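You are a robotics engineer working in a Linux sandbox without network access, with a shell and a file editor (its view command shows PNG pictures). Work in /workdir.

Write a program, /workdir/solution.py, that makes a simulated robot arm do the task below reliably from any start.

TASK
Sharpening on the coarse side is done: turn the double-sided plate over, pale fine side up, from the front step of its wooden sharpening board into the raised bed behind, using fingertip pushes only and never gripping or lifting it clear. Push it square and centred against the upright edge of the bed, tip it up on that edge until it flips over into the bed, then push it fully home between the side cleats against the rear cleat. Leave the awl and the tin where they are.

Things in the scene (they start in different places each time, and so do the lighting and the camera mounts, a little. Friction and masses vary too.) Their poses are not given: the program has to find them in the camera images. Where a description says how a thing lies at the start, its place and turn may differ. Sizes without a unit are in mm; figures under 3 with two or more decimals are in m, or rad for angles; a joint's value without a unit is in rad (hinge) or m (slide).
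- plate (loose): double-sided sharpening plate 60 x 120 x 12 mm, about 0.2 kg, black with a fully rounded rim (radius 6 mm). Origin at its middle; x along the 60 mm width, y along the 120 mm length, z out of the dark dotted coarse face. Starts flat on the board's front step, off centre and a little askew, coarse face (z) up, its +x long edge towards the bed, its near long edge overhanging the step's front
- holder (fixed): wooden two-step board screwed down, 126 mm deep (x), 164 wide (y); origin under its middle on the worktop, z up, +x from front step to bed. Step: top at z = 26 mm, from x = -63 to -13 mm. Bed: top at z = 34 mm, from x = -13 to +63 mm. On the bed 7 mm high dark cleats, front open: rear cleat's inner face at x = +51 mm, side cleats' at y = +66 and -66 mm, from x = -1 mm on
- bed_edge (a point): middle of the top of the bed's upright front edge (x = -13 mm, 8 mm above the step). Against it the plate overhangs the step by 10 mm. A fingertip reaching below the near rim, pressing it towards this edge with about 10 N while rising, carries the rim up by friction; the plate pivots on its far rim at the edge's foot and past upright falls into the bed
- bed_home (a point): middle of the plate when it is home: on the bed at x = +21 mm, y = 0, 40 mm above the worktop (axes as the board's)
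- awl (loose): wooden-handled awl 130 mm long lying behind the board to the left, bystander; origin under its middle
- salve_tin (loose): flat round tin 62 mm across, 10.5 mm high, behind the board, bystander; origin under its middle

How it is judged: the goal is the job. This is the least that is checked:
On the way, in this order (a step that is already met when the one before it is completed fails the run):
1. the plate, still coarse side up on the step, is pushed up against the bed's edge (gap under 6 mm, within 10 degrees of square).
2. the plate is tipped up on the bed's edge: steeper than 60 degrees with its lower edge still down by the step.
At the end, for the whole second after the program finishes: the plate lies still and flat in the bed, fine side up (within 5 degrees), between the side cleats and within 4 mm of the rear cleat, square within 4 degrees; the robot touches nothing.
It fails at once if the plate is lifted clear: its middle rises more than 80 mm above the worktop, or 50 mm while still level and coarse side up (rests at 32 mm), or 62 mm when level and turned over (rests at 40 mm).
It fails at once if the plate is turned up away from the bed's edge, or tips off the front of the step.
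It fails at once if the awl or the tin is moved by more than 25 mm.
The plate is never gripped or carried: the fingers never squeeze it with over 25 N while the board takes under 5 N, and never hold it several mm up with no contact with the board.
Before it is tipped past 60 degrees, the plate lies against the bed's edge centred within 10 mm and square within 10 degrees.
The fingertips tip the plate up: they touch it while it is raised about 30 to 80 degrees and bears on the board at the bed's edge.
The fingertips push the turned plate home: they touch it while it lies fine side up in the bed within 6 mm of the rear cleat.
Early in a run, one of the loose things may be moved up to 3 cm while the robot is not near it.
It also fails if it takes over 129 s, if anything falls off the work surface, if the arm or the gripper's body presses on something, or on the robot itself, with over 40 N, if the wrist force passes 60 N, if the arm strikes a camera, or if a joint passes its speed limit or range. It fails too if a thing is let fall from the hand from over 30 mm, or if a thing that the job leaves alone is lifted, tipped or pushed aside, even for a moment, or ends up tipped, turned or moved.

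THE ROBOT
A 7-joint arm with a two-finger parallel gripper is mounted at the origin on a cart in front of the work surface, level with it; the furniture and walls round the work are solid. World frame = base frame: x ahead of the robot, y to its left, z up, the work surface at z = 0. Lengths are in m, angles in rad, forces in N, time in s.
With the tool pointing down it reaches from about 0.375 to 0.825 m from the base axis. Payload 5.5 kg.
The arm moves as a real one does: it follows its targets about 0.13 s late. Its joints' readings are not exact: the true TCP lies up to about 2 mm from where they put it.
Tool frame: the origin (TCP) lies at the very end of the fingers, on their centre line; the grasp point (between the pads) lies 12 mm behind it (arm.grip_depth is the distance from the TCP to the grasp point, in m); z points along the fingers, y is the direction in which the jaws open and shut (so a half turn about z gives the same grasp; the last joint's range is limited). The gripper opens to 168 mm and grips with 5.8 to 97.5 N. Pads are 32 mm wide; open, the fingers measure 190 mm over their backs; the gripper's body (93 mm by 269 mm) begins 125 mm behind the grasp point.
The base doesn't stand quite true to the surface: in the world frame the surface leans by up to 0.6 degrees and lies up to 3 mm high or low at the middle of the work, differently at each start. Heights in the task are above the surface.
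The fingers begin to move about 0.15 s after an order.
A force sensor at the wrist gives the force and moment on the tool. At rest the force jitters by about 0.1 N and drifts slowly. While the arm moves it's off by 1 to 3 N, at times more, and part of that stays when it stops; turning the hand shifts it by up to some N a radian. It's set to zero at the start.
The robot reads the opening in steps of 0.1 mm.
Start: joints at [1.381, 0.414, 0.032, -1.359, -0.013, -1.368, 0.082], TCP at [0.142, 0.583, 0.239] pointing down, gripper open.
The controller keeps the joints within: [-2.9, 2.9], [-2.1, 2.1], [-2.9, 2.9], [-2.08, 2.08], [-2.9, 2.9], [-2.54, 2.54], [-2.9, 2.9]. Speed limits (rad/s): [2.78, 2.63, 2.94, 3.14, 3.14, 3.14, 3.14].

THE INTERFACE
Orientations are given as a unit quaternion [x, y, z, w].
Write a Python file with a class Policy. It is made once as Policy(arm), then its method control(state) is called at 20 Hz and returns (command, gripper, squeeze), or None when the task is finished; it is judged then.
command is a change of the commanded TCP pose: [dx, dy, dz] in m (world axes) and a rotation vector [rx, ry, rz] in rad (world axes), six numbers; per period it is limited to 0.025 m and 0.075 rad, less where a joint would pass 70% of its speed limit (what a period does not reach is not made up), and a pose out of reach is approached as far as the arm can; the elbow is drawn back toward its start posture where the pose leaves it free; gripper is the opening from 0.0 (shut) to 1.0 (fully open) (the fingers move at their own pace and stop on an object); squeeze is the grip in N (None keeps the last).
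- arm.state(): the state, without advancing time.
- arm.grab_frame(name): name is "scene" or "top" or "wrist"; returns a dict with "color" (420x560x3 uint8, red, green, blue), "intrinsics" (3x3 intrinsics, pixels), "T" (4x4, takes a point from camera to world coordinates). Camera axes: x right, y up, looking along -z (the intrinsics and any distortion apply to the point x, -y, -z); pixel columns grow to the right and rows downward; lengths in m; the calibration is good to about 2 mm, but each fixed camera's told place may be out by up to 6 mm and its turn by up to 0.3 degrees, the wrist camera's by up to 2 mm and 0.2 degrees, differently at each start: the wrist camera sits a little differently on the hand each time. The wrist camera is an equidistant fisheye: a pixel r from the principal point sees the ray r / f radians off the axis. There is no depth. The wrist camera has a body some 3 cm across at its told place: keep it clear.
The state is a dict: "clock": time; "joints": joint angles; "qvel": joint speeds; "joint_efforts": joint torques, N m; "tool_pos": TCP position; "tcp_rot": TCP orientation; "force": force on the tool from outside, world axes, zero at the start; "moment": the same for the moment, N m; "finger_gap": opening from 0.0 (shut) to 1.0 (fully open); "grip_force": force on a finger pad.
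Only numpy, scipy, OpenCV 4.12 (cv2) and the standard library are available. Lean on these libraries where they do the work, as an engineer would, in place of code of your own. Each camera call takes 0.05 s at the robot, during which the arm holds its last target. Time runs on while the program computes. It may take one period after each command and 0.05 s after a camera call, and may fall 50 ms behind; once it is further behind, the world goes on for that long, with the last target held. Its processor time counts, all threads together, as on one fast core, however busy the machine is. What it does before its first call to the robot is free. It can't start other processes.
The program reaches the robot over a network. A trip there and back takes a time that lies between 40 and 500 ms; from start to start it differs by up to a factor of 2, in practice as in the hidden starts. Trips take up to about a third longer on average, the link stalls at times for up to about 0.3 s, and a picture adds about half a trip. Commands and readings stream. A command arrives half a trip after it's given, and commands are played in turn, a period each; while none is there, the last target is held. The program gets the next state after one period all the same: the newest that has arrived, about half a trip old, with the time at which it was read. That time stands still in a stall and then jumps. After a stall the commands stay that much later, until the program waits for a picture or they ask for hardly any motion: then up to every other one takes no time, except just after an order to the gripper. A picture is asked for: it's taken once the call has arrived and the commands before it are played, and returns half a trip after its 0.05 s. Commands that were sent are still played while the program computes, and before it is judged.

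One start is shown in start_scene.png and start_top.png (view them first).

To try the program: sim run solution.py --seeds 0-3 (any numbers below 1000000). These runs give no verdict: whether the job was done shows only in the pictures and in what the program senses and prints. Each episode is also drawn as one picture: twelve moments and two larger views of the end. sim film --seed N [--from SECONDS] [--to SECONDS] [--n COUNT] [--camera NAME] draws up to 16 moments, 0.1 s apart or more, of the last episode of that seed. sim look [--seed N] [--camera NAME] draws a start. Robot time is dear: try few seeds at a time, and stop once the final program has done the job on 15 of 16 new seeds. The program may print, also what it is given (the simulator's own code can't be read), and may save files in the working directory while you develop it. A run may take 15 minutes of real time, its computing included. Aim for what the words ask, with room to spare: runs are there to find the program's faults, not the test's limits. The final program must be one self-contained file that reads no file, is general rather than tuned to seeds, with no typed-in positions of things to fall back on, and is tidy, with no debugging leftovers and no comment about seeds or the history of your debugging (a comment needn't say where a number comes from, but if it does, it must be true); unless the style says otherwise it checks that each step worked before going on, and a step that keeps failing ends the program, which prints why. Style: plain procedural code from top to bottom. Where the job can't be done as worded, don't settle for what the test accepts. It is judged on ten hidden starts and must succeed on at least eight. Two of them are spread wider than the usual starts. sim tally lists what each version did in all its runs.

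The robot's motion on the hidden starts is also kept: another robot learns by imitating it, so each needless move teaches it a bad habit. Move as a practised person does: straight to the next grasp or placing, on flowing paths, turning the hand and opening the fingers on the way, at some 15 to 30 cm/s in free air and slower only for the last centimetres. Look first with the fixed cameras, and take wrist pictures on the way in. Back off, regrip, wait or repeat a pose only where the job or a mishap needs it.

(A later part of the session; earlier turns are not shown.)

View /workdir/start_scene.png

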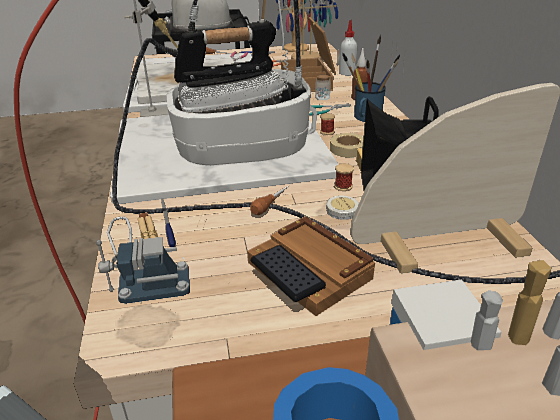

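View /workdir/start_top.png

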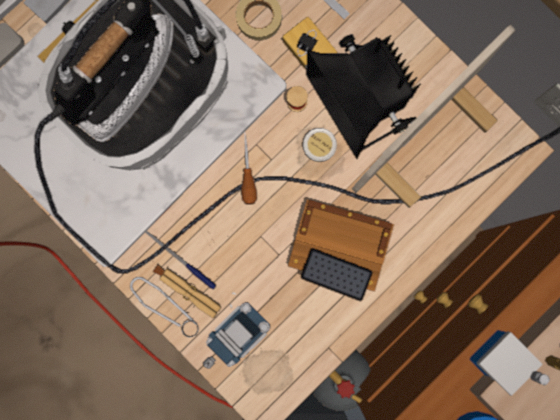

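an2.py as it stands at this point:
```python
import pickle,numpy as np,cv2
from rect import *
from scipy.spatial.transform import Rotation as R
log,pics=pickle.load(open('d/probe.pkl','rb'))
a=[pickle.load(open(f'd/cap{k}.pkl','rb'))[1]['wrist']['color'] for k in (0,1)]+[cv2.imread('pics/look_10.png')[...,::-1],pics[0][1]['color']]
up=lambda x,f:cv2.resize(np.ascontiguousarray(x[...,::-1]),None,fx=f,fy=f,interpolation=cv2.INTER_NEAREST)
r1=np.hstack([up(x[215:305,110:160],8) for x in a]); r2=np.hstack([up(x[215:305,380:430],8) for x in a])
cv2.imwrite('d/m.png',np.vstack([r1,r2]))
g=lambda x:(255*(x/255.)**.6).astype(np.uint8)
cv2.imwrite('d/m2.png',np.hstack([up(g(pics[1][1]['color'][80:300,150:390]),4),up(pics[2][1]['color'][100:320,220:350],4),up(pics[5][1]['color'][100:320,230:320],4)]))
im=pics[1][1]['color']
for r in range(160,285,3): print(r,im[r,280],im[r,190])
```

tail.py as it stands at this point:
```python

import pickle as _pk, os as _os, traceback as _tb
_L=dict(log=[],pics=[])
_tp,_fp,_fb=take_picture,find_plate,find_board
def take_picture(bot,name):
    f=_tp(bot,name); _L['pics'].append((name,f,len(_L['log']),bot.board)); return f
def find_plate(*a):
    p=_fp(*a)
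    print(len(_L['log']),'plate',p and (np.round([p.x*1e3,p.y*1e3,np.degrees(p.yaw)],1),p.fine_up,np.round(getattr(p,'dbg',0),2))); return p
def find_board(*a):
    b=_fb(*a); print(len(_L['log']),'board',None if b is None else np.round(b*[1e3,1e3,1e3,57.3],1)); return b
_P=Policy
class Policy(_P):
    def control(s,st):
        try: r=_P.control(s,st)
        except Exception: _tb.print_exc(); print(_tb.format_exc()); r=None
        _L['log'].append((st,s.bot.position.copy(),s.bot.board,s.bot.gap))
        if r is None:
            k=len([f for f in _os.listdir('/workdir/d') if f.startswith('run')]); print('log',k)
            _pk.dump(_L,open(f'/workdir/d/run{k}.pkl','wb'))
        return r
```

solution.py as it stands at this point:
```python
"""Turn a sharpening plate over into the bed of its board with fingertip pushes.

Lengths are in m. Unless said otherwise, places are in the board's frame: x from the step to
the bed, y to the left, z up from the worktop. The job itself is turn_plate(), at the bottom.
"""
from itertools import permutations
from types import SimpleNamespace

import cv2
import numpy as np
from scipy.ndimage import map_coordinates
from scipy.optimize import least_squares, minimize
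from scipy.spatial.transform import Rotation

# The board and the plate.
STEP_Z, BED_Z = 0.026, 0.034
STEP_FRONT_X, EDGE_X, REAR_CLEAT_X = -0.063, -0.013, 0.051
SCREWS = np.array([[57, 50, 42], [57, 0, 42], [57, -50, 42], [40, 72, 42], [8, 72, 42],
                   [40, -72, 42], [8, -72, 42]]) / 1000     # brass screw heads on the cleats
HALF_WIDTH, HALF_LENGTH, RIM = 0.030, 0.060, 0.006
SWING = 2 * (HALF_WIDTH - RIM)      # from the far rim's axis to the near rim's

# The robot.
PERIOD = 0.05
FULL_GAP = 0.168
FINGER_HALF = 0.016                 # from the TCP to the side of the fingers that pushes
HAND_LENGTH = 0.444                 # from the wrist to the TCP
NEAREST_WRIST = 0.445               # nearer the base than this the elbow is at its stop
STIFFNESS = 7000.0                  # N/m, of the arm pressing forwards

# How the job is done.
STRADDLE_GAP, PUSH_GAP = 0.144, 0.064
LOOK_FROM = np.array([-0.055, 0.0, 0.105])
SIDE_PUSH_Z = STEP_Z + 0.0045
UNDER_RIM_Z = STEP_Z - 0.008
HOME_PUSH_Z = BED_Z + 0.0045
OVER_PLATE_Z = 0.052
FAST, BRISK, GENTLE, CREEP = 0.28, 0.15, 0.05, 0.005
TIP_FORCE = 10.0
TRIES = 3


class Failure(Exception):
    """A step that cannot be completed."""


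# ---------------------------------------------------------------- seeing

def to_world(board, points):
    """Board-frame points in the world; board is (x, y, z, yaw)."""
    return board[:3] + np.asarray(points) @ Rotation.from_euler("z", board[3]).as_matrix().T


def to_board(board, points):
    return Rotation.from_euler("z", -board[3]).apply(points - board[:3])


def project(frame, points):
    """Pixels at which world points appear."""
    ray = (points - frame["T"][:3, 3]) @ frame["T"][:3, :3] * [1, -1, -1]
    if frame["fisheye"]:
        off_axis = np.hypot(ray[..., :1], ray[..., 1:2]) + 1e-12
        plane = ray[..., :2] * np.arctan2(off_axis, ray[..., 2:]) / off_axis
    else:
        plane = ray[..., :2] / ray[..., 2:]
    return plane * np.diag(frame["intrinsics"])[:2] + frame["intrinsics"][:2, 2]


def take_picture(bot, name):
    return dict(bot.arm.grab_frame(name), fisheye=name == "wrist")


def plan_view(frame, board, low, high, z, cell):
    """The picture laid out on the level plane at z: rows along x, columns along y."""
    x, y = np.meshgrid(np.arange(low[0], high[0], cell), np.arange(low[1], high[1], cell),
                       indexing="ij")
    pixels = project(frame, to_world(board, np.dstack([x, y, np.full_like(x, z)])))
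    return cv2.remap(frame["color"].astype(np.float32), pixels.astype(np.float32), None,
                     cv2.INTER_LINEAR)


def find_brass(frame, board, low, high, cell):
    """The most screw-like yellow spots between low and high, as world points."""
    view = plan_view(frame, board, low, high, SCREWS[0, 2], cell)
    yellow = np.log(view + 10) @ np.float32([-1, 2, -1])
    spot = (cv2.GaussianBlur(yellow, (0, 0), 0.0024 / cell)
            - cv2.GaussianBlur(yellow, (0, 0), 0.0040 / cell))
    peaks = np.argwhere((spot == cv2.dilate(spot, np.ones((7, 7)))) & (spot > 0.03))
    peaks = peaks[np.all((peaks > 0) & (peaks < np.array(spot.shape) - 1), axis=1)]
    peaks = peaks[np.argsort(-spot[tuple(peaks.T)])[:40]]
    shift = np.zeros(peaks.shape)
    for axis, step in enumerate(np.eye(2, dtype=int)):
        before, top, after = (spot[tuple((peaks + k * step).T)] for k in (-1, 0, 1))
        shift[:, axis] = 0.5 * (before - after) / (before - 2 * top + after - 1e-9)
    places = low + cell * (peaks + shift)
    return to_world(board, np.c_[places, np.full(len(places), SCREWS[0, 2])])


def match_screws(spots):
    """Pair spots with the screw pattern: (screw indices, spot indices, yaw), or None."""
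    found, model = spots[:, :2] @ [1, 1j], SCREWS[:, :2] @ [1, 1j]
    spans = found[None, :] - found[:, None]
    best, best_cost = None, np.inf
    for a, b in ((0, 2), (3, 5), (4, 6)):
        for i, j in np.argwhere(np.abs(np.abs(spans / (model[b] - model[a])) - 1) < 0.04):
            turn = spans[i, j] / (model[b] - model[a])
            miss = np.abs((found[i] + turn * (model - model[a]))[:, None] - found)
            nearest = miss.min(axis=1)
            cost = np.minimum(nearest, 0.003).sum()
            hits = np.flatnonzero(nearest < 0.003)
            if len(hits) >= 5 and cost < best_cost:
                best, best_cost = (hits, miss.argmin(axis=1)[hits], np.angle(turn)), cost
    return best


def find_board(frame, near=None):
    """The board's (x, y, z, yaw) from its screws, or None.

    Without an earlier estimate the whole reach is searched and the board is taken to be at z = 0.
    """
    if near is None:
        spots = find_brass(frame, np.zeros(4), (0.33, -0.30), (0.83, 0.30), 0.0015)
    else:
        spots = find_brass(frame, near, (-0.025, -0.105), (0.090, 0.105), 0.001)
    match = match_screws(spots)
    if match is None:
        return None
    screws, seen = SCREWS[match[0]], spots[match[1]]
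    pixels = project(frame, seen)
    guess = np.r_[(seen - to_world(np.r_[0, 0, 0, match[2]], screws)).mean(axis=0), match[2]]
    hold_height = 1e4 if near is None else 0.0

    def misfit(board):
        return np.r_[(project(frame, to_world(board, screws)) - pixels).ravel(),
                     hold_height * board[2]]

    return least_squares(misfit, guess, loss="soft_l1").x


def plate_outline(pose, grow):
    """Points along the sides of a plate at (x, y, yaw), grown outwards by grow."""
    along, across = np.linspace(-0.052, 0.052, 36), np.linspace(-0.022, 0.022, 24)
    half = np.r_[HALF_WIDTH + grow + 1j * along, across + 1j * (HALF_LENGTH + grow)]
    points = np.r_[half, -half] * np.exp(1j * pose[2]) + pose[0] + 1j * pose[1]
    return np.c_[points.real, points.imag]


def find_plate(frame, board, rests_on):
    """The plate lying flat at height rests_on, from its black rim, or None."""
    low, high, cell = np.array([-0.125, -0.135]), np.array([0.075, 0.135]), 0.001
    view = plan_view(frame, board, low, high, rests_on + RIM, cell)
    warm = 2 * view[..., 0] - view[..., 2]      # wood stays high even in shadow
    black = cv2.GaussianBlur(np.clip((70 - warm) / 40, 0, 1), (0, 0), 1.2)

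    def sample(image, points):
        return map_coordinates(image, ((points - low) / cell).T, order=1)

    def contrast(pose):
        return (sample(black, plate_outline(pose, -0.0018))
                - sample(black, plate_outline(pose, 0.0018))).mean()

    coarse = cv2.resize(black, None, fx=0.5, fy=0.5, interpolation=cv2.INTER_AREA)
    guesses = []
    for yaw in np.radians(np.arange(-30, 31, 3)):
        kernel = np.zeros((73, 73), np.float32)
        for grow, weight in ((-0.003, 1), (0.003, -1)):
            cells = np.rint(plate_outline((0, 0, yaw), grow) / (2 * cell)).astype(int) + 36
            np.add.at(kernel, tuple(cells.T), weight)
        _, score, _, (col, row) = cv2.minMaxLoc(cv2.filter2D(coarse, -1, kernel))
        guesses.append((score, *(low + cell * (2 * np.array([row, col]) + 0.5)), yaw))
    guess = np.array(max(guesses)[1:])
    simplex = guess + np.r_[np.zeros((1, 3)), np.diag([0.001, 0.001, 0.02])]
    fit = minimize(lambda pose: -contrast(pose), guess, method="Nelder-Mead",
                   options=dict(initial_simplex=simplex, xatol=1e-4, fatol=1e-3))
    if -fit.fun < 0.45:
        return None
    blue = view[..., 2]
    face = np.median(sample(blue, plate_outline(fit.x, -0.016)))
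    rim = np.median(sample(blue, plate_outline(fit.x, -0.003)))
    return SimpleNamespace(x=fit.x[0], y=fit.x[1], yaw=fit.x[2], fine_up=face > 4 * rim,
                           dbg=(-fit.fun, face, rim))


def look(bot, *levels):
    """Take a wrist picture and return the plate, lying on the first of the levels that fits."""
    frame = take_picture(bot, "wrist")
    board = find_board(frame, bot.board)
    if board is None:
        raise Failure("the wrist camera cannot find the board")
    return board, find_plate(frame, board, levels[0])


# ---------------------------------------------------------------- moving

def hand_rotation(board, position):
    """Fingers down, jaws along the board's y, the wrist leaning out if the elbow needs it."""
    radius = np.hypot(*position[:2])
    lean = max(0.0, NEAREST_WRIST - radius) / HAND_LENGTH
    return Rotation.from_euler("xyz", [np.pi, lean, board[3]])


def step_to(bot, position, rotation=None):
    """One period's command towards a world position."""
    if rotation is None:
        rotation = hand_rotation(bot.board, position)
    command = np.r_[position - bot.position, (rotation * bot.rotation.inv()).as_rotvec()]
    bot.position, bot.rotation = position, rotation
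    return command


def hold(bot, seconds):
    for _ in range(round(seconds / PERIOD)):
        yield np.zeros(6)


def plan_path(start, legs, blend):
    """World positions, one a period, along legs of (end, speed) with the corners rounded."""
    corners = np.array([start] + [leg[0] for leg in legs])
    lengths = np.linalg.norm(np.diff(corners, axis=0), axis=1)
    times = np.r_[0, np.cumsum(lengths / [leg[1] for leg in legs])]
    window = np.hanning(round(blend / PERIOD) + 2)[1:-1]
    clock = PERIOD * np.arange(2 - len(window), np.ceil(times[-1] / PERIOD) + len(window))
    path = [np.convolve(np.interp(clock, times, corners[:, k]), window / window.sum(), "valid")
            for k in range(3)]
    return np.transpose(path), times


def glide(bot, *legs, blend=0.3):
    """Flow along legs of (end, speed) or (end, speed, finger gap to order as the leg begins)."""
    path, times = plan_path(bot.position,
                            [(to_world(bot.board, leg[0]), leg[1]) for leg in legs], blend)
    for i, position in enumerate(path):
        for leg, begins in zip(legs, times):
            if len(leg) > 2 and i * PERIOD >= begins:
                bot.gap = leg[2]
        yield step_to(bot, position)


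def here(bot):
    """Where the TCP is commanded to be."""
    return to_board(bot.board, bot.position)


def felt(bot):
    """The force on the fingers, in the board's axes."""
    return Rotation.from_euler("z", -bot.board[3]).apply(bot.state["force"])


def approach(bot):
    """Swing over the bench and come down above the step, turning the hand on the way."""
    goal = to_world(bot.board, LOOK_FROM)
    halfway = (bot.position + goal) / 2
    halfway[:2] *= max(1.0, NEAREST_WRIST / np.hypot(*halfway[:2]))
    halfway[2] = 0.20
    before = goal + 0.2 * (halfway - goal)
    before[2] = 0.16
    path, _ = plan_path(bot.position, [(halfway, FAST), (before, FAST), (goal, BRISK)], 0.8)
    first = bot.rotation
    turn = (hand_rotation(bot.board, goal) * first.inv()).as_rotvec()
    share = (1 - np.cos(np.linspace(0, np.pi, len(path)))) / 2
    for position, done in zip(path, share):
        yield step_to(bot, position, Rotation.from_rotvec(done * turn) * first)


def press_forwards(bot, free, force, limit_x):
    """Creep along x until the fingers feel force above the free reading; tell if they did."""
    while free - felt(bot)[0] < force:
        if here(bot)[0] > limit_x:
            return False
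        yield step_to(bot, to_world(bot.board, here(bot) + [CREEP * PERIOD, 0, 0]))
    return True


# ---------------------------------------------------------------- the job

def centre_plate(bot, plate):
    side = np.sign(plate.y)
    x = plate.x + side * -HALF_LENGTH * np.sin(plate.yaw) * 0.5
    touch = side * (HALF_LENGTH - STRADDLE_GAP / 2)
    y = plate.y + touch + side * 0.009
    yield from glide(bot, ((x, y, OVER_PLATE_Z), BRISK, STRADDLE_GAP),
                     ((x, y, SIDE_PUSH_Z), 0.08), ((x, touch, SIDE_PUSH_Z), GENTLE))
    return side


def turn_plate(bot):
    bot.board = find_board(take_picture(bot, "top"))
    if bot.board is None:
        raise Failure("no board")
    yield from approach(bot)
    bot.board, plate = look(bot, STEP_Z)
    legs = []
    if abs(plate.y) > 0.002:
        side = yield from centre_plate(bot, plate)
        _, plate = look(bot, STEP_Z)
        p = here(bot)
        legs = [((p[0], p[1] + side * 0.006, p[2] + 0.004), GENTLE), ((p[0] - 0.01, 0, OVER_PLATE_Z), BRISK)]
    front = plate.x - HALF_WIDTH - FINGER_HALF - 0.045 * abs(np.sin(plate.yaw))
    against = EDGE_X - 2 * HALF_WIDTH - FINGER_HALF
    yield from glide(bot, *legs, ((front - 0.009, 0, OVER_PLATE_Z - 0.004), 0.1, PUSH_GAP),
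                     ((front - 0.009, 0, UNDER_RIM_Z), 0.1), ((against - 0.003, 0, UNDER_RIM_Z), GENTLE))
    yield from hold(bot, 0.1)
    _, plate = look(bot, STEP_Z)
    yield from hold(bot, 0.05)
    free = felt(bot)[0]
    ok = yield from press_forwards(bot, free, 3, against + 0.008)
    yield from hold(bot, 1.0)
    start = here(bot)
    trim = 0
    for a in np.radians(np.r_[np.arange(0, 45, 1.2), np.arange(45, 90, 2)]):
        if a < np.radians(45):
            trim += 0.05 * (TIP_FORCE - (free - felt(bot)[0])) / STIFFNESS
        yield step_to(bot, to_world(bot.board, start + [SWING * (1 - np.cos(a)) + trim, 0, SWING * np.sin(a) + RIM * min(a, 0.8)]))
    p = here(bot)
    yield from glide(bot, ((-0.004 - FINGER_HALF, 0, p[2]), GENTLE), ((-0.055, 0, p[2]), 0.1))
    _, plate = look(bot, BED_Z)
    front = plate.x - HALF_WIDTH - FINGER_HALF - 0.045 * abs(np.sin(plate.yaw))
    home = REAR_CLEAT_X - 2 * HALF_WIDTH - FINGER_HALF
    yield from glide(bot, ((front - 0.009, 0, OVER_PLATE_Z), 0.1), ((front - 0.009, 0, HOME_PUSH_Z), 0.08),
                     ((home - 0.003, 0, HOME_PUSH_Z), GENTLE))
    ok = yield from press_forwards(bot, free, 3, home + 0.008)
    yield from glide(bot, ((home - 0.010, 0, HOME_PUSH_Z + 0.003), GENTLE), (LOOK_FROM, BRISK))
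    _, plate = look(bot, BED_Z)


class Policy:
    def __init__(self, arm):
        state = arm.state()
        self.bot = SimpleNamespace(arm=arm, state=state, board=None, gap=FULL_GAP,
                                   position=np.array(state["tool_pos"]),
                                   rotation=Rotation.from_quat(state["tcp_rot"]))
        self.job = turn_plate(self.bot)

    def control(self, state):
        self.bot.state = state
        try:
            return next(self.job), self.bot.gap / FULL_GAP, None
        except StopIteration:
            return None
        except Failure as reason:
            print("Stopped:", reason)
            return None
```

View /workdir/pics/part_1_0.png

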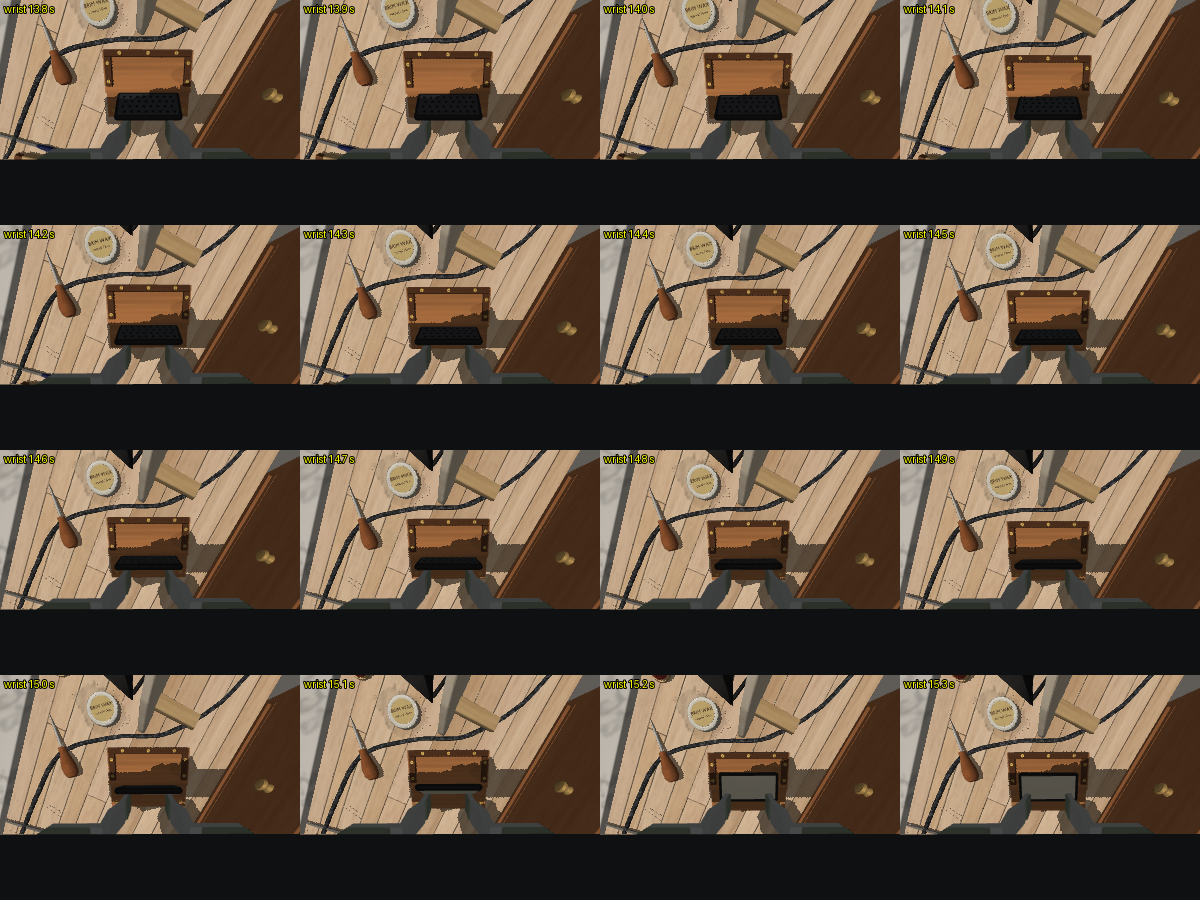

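```bash
cd /workdir; cat > sim2d.py <<'E'
from math import *
from multiprocessing import Pool
def run(a):
    mu,v,zt,vz,xend=a
    m=.2;I=m*(.058**2+.012**2)/12;r=.006;h=.024;k=4e4;c=60;dt=1e-5
    th=radians(80)
    x=-.019-h*cos(th);z=.032+h*sin(th);b=th-pi/2;vx=vzz=w=0
    fx=-.025-2*h*cos(th)-.0002; fz=zt; S={}
    for i in range(int((.7+.035/v)/dt)):
        fv=v if fx<xend else 0; fx+=fv*dt; fvz=vz*fv; fz+=fvz*dt
        ux,uz=sin(b),cos(b);C=[]
        for s in(-1,1):
            px,pz=x+s*h*ux,z+s*h*uz
            g=.026 if px<-.013 else .034
            C.append((s,px,pz-r,0,1,g+r-pz,mu,0,0))
            if px<-.013 and pz<.034:C.append((s*2,px+r,pz,-1,0,px+r+.013,mu,0,0))
            if s==1 and pz>fz:C.append((5,px-r,pz,1,0,fx-(px-r),1.1,fv,fvz))
        for n,qx,qz,mm,a1,a2 in((3,-.013,.034,mu,0,0),(4,fx,fz,1.1,fv,fvz)):
            t=(qx-x)*ux+(qz-z)*uz
            t=max(-h,min(h,t));dx,dz=x+t*ux-qx,z+t*uz-qz;d=hypot(dx,dz);C.append((n,qx,qz,dx/d,dz/d,r-d,mm,a1,a2))
        Fx=0;Fz=-m*9.81;T=0
        for n,px,pz,nx,nz,p,mm,a1,a2 in C:
            if p<=0:S[n]=0;continue
            rx,rz=px-x,pz-z;cx,cz=vx+w*rz-a1,vzz-w*rx-a2
            N=max(0,k*p-c*(cx*nx+cz*nz));vt=-cx*nz+cz*nx
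            S[n]=max(-mm*N/k,min(mm*N/k,S.get(n,0)+vt*dt));f=max(-mm*N,min(mm*N,-k*S[n]-20*vt))
            ax,az=N*nx-f*nz,N*nz+f*nx;Fx+=ax;Fz+=az;T+=rz*ax-rx*az
        vx+=Fx/m*dt;vzz+=Fz/m*dt;w+=T/I*dt;x+=vx*dt;z+=vzz*dt;b+=w*dt
    return '%6.1f/%2.0f'%(x*1e3,degrees(b))
mus=(.15,.2,.25,.3,.4,.5,.7)
print(mus)
with Pool(4) as P:
  for cfg in((.04,.07,0,-.004),(.08,.07,0,-.004),(.15,.07,0,0),(.25,.07,0,0),(.08,.06,0,0),(.15,.06,0,0),(.08,.052,0,0.005),(.15,.052,0,0.005),(.08,.06,.5,0),(.15,.055,.5,0),(.15,.055,1,0)):
    print(cfg,*P.map(run,[(mu,)+cfg for mu in mus]))
E
python3 sim2d.py
```

```text
(0.15, 0.2, 0.25, 0.3, 0.4, 0.5, 0.7)
(0.04, 0.07, 0, -0.004)   -3.4/90   -3.8/90   -3.6/90   -3.4/90   -3.0/90   -2.5/90   -1.4/90
(0.08, 0.07, 0, -0.004)   -4.2/90   -3.6/90   -3.5/90   -3.3/90   -2.9/90   -2.4/90   -1.3/90
(0.15, 0.07, 0, 0)   -3.4/90   -3.0/90   -2.9/90   -2.8/90   -2.4/90   -2.0/90   -0.9/90
(0.25, 0.07, 0, 0)   -2.0/90   -1.9/90   -1.7/90   -1.5/90   -1.2/90   -0.8/90   -0.0/90
(0.08, 0.06, 0, 0)   -3.8/90   -3.3/90   -3.2/90   -3.1/90   -2.7/90   -2.2/90   -1.1/90
(0.15, 0.06, 0, 0)   -2.4/90   -2.3/90   -2.1/90   -2.0/90   -1.6/90   -1.3/90   -0.4/90
(0.08, 0.052, 0, 0.005)   -2.9/90   -2.7/90   -2.5/90   -2.4/90   -2.1/90   -1.7/90   -0.8/90
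(0.15, 0.052, 0, 0.005)    0.4/90    0.4/90    0.4/90    0.4/90    0.6/90    0.9/90    1.4/90
(0.08, 0.06, 0.5, 0)   -4.1/90   -3.5/90   -3.4/90   -3.3/90   -2.9/90   -2.4/90   -1.3/90
(0.15, 0.055, 0.5, 0)   -2.2/90   -2.1/90   -1.9/90   -1.7/90   -1.4/90   -1.0/90    0.2/90
(0.15, 0.055, 1, 0)   -2.9/90   -2.7/90   -2.5/90   -2.4/90   -2.1/90   -1.7/90   -0.8/90
```

```bash
cd /workdir; cat > edit.py <<'E'
s=open('solution.py').read()
head=s[:s.index('# The board and the plate.')].replace('from itertools import permutations\n','')
see=s[s.index('class Failure'):s.index('def find_plate')]
const='''# The board and the plate.
STEP_Z, BED_Z = 0.026, 0.034
EDGE_X, REAR_CLEAT_X = -0.013, 0.051
SCREWS = np.array([[57, 50, 42], [57, 0, 42], [57, -50, 42], [40, 72, 42], [8, 72, 42],
                   [40, -72, 42], [8, -72, 42]]) / 1000     # brass screw heads on the cleats
HALF_WIDTH, HALF_LENGTH, RIM = 0.030, 0.060, 0.006
SWING = 2 * (HALF_WIDTH - RIM)      # from the far rim's axis to the near rim's

# The robot.
PERIOD = 0.05
FULL_GAP = 0.168
FINGER_HALF = 0.016                 # from the TCP to the side of the fingers that pushes
FINGER_THICKNESS = 0.011
HAND_LENGTH = 0.444                 # from the wrist to the TCP
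NEAREST_WRIST = 0.445               # nearer the base than this the elbow comes to its stop

# How the job is done.
STRADDLE_GAP, PUSH_GAP = 0.144, 0.064
LOOK_FROM = (-0.055, 0.0, 0.100)
OVER_PLATE_Z = 0.052
SIDE_PUSH_Z = STEP_Z + 0.0045
UNDER_RIM_Z = STEP_Z - 0.008
HOME_PUSH_Z = BED_Z + 0.0045
CLEARANCE = 0.009                   # between the plate and a finger coming down beside it
FAST, BRISK, EASY, GENTLE, SLOW, CREEP = 0.28, 0.16, 0.10, 0.05, 0.02, 0.004    # m/s
TOUCH_FORCE, TIP_FORCE, FORCE_LIMIT = 3.5, 10.0, 45.0                           # N
PRELOAD = 0.003                     # commanded past contact as the tipping starts
TRIM_GAIN = 1e-5                    # m a period for each N off TIP_FORCE
TRIES = 3


'''
rest='''def find_plate(frame, board, rests_on):
    """A plate lying flat at height rests_on, found by its black rim, or None."""
    low, high, cell = np.array([-0.145, -0.135]), np.array([0.095, 0.135]), 0.001
    view = plan_view(frame, board, low, high, rests_on + RIM, cell)
    dark = -np.log(view[..., 0] + 5)    # in logs, contrast is the same in light and shadow
    smooth = cv2.GaussianBlur(dark, (0, 0), 1.2)

    def sample(image, points):
        return map_coordinates(image, ((points - low) / cell).T, order=1)

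    def contrast(pose):
        return (sample(smooth, plate_outline(pose, -0.0018))
                - sample(smooth, plate_outline(pose, 0.0018)))

    guesses, coarse, middle = [], smooth[::2, ::2].copy(), np.array([31, 36])
    for yaw in np.radians(np.arange(-30, 31, 3)):
        template = np.zeros(2 * middle + 1, np.float32)
        for grow, weight in ((-0.003, 1), (0.003, -1)):
            cells = np.rint(plate_outline((0, 0, yaw), grow) / (2 * cell)).astype(int) + middle
            np.add.at(template, tuple(cells.T), weight)
        _, score, _, corner = cv2.minMaxLoc(cv2.matchTemplate(coarse, template, cv2.TM_CCORR))
        guesses.append((score, *(low + 2 * cell * (corner[::-1] + middle)), yaw))
    guess = np.array(max(guesses)[1:])
    simplex = guess + np.r_[np.zeros((1, 3)), np.diag([0.001, 0.001, 0.02])]
    pose = minimize(lambda pose: -contrast(pose).mean(), guess, method="Nelder-Mead",
                    options=dict(initial_simplex=simplex, xatol=2e-4, fatol=2e-3)).x
    if np.mean(contrast(pose) > 0.3) < 0.65:
        return None

    dots = cv2.morphologyEx(dark, cv2.MORPH_TOPHAT, np.ones((9, 9), np.uint8))
    face = np.vstack([plate_outline(pose, 0, shrink) for shrink in np.linspace(0.1, 0.75, 14)])
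    dotted = np.mean(sample(dots, face) > 0.25)
    return SimpleNamespace(x=pose[0], y=pose[1], yaw=pose[2], fine_up=dotted < 0.04,
                           dbg=(np.mean(contrast(pose) > 0.3), dotted))


def locate_board(bot, cameras):
    """Update bot.board from the first of the cameras that shows it; return that picture."""
    for name in cameras:
        frame = take_picture(bot, name)
        board = find_board(frame, bot.board)
        if board is not None:
            bot.board = board
            return frame
    raise Failure("the board cannot be found")


def locate_plate(bot, turned, frame=None):
    """The plate, coarse side up on the step or fine side up in the bed; turned is expected."""
    for _ in range(TRIES):
        frame = frame or take_picture(bot, "wrist")
        for fine_up in (turned, not turned):
            plate = find_plate(frame, bot.board, BED_Z if fine_up else STEP_Z)
            if plate and plate.fine_up == fine_up:
                return plate
        frame = None
    raise Failure("the plate is not to be seen lying flat on the board")


# ---------------------------------------------------------------- moving

def here(bot):
    """Where the TCP is commanded to be."""
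    return to_board(bot.board, bot.pose[:3])


def reached(bot):
    """Where the TCP last was."""
    return to_board(bot.board, bot.state["tool_pos"])


def felt(bot):
    """The force on the fingers, in the board's axes."""
    return Rotation.from_euler("z", -bot.board[3]).apply(bot.state["force"])


def step_to(bot, pose):
    """One period's command to a world (x, y, z, yaw): fingers down, leaning out if too near."""
    lean = max(0.0, NEAREST_WRIST - np.hypot(*pose[:2])) / HAND_LENGTH
    rotation = Rotation.from_euler("xyz", [np.pi, lean, pose[3]])
    command = np.r_[pose[:3] - bot.pose[:3], (rotation * bot.rotation.inv()).as_rotvec()]
    bot.pose, bot.rotation = pose, rotation
    return command


def leg(end, speed, yaw=0.0, gap=None):
    """A straight stretch of a path, with the hand's yaw at its end and the gap ordered on it."""
    return SimpleNamespace(end=end, speed=speed, yaw=yaw, gap=gap)


def plan_path(bot, legs, blend):
    """(world pose, finger gap) for each period, the corners rounded over blend seconds."""
    corners = np.array([bot.pose] + [np.r_[to_world(bot.board, part.end), bot.board[3] + part.yaw]
                                     for part in legs])
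    lengths = np.linalg.norm(np.diff(corners[:, :3], axis=0), axis=1)
    times = np.r_[0, np.cumsum(lengths / [part.speed for part in legs] + 1e-6)]
    window = np.hanning(round(blend / PERIOD) + 2)[1:-1]
    clock = PERIOD * np.arange(2 - len(window), np.ceil(times[-1] / PERIOD) + len(window))
    poses = np.transpose([np.convolve(np.interp(clock, times, values), window / window.sum(),
                                      "valid") for values in corners.T])
    gaps = np.full(len(poses), bot.gap)
    for part, begins in zip(legs, times):
        if part.gap is not None:
            gaps[int(np.ceil(begins / PERIOD)):] = part.gap
    return zip(poses, gaps)


def check_force(bot):
    if np.linalg.norm(bot.state["force"]) > FORCE_LIMIT:
        raise Failure("the hand has run into something")


def glide(bot, legs, blend=0.3):
    for pose, bot.gap in plan_path(bot, legs, blend):
        check_force(bot)
        yield step_to(bot, pose)


def press_forwards(bot, free, limit_x):
    """Creep along x until the force, less its free reading, tells of a stop."""
    while (free - felt(bot))[0] < TOUCH_FORCE:
        if here(bot)[0] > limit_x:
            return False
        yield step_to(bot, np.r_[to_world(bot.board, here(bot) + [CREEP * PERIOD, 0, 0]),
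                                 bot.pose[3]])
    return True


# ---------------------------------------------------------------- the job

def off_centre(plate):
    """y of the near rim's middle, which stays put when a push from the front squares the plate."""
    return plate.y - HALF_WIDTH * np.sin(plate.yaw)


def in_front_of(plate):
    """The TCP's x at which both fingers can come down clear of the near rim."""
    span = PUSH_GAP / 2 + FINGER_THICKNESS + abs(plate.y)
    return plate.x - HALF_WIDTH - span * abs(np.tan(plate.yaw)) - FINGER_HALF - CLEARANCE


def approach(bot):
    """Swing over the bench and come down above the step, turning the hand on the way."""
    goal = to_world(bot.board, LOOK_FROM)
    halfway = (bot.pose[:3] + goal) / 2
    halfway[:2] *= max(1.0, (NEAREST_WRIST + 0.02) / np.hypot(*halfway[:2]))
    before = goal + 0.2 * (halfway - goal)
    halfway[2], before[2] = 0.20, 0.16
    yaw = bot.pose[3] - bot.board[3]
    yield from glide(bot, [leg(to_board(bot.board, halfway), FAST, 0.5 * yaw, STRADDLE_GAP),
                           leg(to_board(bot.board, before), FAST, 0.1 * yaw),
                           leg(LOOK_FROM, BRISK)], blend=0.8)


def centre_plate(bot, plate):
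    """Come down astride the plate and push the end that sticks out with the one finger there."""
    side = np.sign(off_centre(plate))
    slack = STRADDLE_GAP - 2 * HALF_LENGTH
    # A square pad swings the plate into line with the end it pushes. Where that would bring the
    # plate towards the step's front, it is pushed along its own length instead.
    yaw = plate.yaw if side * plate.yaw > 0 else 0.0
    outwards = side * np.array([-np.sin(yaw), np.cos(yaw), 0])
    swing = HALF_LENGTH * abs(np.sin(plate.yaw - yaw))
    touch = np.array([plate.x + swing / 2, plate.y, SIDE_PUSH_Z]) - slack / 2 * outwards
    beside = touch + CLEARANCE * outwards
    centred = touch - (plate.y - HALF_WIDTH * np.sin(yaw)) / outwards[1] * outwards
    yield from glide(bot, [leg((*beside[:2], OVER_PLATE_Z), BRISK, yaw, STRADDLE_GAP),
                           leg(beside, EASY, yaw), leg(centred, GENTLE, yaw)])
    for nudges in range(TRIES):
        plate = locate_plate(bot, turned=False)
        error = off_centre(plate)
        if abs(error) < 0.003:
            return plate
        if nudges < TRIES - 1:
            shift = error + (np.sign(error) - side) * slack / 2
            side = np.sign(error)
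            yield from glide(bot, [leg(here(bot) - [0, shift, 0], GENTLE, yaw)])
    raise Failure("the plate cannot be centred")


def push_to_edge(bot, plate):
    """Push the plate square with two fingers, stopping just short of the bed's edge."""
    x, _, z = here(bot)
    start_x = in_front_of(plate)
    legs = [leg((x - 0.005, 0, OVER_PLATE_Z), EASY)] if z < OVER_PLATE_Z else []
    legs += [leg((start_x, 0, OVER_PLATE_Z - 0.004), BRISK if z > 0.08 else EASY, gap=PUSH_GAP),
             leg((start_x, 0, UNDER_RIM_Z), EASY),
             leg((EDGE_X - 2 * HALF_WIDTH - FINGER_HALF - 0.003, 0, UNDER_RIM_Z), GENTLE)]
    yield from glide(bot, legs, blend=0.3)
    yield np.zeros(6)
    return locate_plate(bot, turned=False)


def press_on_edge(bot, plate):
    """Close the last gap; return the TCP's x at which the plate bears on the edge."""
    free = felt(bot)
    contact_x = here(bot)[0] + EDGE_X - HALF_WIDTH - plate.x
    yield from glide(bot, [leg((contact_x + 0.0015, 0, UNDER_RIM_Z), SLOW)], blend=0.15)
    if not (yield from press_forwards(bot, free, contact_x + 0.008)):
        raise Failure("the plate does not come up against the bed's edge")
    return max(reached(bot)[0], contact_x - 0.001), free


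def tip_over(bot, contact_x, free):
    """Carry the near rim up along its arc, push it past upright and draw back over the step."""
    legs = []
    for angle in np.radians(np.arange(5, 91, 5)):
        rolled = RIM * min(angle, 1.15)     # the rim rolls on the fingers until it slides up them
        end = (contact_x + PRELOAD + SWING * (1 - np.cos(angle)), 0,
               UNDER_RIM_Z + SWING * np.sin(angle) + rolled)
        legs.append(leg(end, SLOW + 0.005 + 0.022 * angle ** 2))
    legs += [leg((contact_x + 0.079, 0, legs[-1].end[2] - 0.004), EASY),
             leg((contact_x + 0.025, 0, OVER_PLATE_Z + 0.008), EASY)]
    forwards = np.array([np.cos(bot.board[3]), np.sin(bot.board[3]), 0, 0])
    trim = 0.0
    for pose, _ in plan_path(bot, legs, blend=0.2):
        check_force(bot)
        angle = np.arcsin(np.clip((reached(bot)[2] - UNDER_RIM_Z) / (SWING + RIM), 0, 1))
        if angle < np.radians(50):
            pressing = (felt(bot) - free) @ [-np.cos(angle), 0, np.sin(angle)]
            trim = np.clip(trim + TRIM_GAIN * (TIP_FORCE - pressing), -0.004, 0.004)
        yield step_to(bot, pose + trim * forwards)


def push_home(bot, plate, home_x):
    """Push the turned plate up to the rear cleat, draw back, and look at it."""
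    free = felt(bot)
    start_x = in_front_of(plate)
    yield from glide(bot, [leg((start_x, 0, OVER_PLATE_Z), EASY),
                           leg((start_x, 0, HOME_PUSH_Z), EASY),
                           leg((home_x - 0.003, 0, HOME_PUSH_Z), GENTLE),
                           leg((home_x + 0.001, 0, HOME_PUSH_Z), SLOW)])
    yield from press_forwards(bot, free, home_x + 0.006)
    yield from glide(bot, [leg((home_x - 0.008, 0, HOME_PUSH_Z + 0.002), GENTLE),
                           leg(LOOK_FROM, BRISK)])
    return locate_plate(bot, turned=True)


def turn_plate(bot):
    locate_board(bot, ("top", "scene", "top"))
    yield from approach(bot)
    plate = locate_plate(bot, turned=False, frame=locate_board(bot, ("wrist",) * TRIES))

    for _ in range(TRIES):
        if abs(off_centre(plate)) > 0.0025:
            plate = yield from centre_plate(bot, plate)
        plate = yield from push_to_edge(bot, plate)
        if abs(plate.y) > 0.0045 or abs(plate.yaw) > np.radians(4):
            yield from glide(bot, [leg(here(bot) + [-0.006, 0, 0], GENTLE),
                                   leg((here(bot)[0], 0, 0.07), BRISK),
                                   leg((plate.x, 0, 0.07), EASY, gap=STRADDLE_GAP)])
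            continue
        contact_x, free = yield from press_on_edge(bot, plate)
        yield from tip_over(bot, contact_x, free)
        plate = locate_plate(bot, turned=True)
        if plate.fine_up:
            break
        yield from glide(bot, [leg(LOOK_FROM, EASY, gap=STRADDLE_GAP)])
        plate = locate_plate(bot, turned=False)
    else:
        raise Failure("the plate cannot be squared up and tipped over")

    for _ in range(TRIES):
        plate = yield from push_home(bot, plate, contact_x + REAR_CLEAT_X - EDGE_X)
        gap = REAR_CLEAT_X - HALF_WIDTH - plate.x
        if plate.fine_up and gap < 0.0025 and abs(plate.y) < 0.007 and abs(plate.yaw) < 0.04:
            print("Done: the plate is home, fine side up.")
            return
    raise Failure("the plate cannot be pushed home")


def run(bot):
    """The job's commands; on a failure, say why and draw the hand clear."""
    try:
        yield from turn_plate(bot)
    except Failure as reason:
        print("Stopped:", reason)
        if bot.board is not None and here(bot)[2] < LOOK_FROM[2] - 0.01:
            clear = leg(here(bot) + [-0.015, 0, 0.06], EASY)
            for pose, _ in plan_path(bot, [clear], blend=0.2):
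                yield step_to(bot, pose)


class Policy:
    def __init__(self, arm):
        state = arm.state()
        rotation = Rotation.from_quat(state["tcp_rot"])
        self.bot = SimpleNamespace(arm=arm, state=state, board=None, gap=FULL_GAP,
                                   pose=np.r_[state["tool_pos"], rotation.as_euler("xyz")[2]],
                                   rotation=rotation)
        self.commands = run(self.bot)

    def control(self, state):
        self.bot.state = state
        command = next(self.commands, None)
        return None if command is None else (command, self.bot.gap / FULL_GAP, None)
'''
see=see.replace('''def plate_outline(pose, grow):
    """Points along the sides of a plate at (x, y, yaw), grown outwards by grow."""''','''def plate_outline(pose, grow, scale=1.0):
    """Points along the sides of a plate at (x, y, yaw), moved outwards by grow, then scaled."""''').replace("points = np.r_[half, -half] * np.exp","points = scale * np.r_[half, -half] * np.exp")
rest=rest.replace("plate_outline(pose, 0, shrink) for shrink in","plate_outline(pose, 0, scale) for scale in")
open('solution.py','w').write(head+const+see+rest)
E
cp solution.py v1.py; python3 edit.py; sed -i 's/s.bot.position.copy()/s.bot.pose[:3].copy()/' tail.py
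cat > t2.py <<'E'
import pickle,time,glob,sys,numpy as np
from solution import *
np.set_printoptions(precision=2,suppress=True,linewidth=200)
log,pics=pickle.load(open('d/probe.pkl','rb'))
F=[dict(f,fisheye=True) for n,f,s in pics if n=='wrist']
L=pickle.load(open('d/run0.pkl','rb'));b=L['log'][-1][2];F+=[p[1] for p in L['pics'][1:]]
for f in F:
  for z in (STEP_Z,BED_Z):
    t=time.process_time();p=find_plate(f,b,z);print(z,p and (np.array([p.x*1e3,p.y*1e3,p.yaw*57.3]),np.array(p.dbg)),'%.3f'%(time.process_time()-t),end='   ')
  print()
E
python3 t2.py
```

```text
0.026 (array([-54.56,  24.81,  -2.38]), array([1.  , 0.14])) 0.142   0.034 (array([-52.4 ,  23.61,  -2.25]), array([1.  , 0.16])) 0.134   
0.026 (array([-54.34,  24.77,  -2.68]), array([0.9 , 0.14])) 0.129   0.034 (array([-51.97,  23.34,  -2.03]), array([0.91, 0.16])) 0.130   
0.026 (array([-53.96,  24.73,  -2.48]), array([0.93, 0.17])) 0.130   0.034 (array([-52.28,  22.92,  -2.8 ]), array([0.93, 0.19])) 0.132   
0.026 (array([-53.97,  24.95,  -2.59]), array([0.92, 0.14])) 0.129   0.034 (array([-55.13,  22.88,  -2.21]), array([0.81, 0.16])) 0.131   
0.026 (array([-53.73,  24.85,  -2.67]), array([0.82, 0.17])) 0.131   0.034 (array([-55.16,  23.08,  -1.98]), array([0.69, 0.18])) 0.132   
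0.026 None 0.127   0.034 None 0.135   
0.026 None 0.125   0.034 None 0.127   
0.026 (array([-54.48,  24.83,  -2.41]), array([1.  , 0.16])) 0.129   0.034 (array([-52.11,  23.2 ,  -2.27]), array([1.  , 0.18])) 0.130   
0.026 (array([-51.2 ,   0.81,   0.01]), array([1.  , 0.16])) 0.128   0.034 (array([-48.2,   1.2,   0. ]), array([0.97, 0.18])) 0.131   
0.026 (array([-46.79,   0.2 ,  -0.  ]), array([1.  , 0.16])) 0.132   0.034 (array([-45.2 ,  -0.19,  -0.  ]), array([1.  , 0.17])) 0.133   
0.026 (array([-6.2 , 21.51, -0.  ]), array([0.72, 0.05])) 0.131   0.034 (array([-5.22, -0.2 ,  0.01]), array([1.  , 0.01])) 0.137   
0.026 None 0.133   0.034 (array([21.21, -0.81, -0.  ]), array([1., 0.])) 0.132
```

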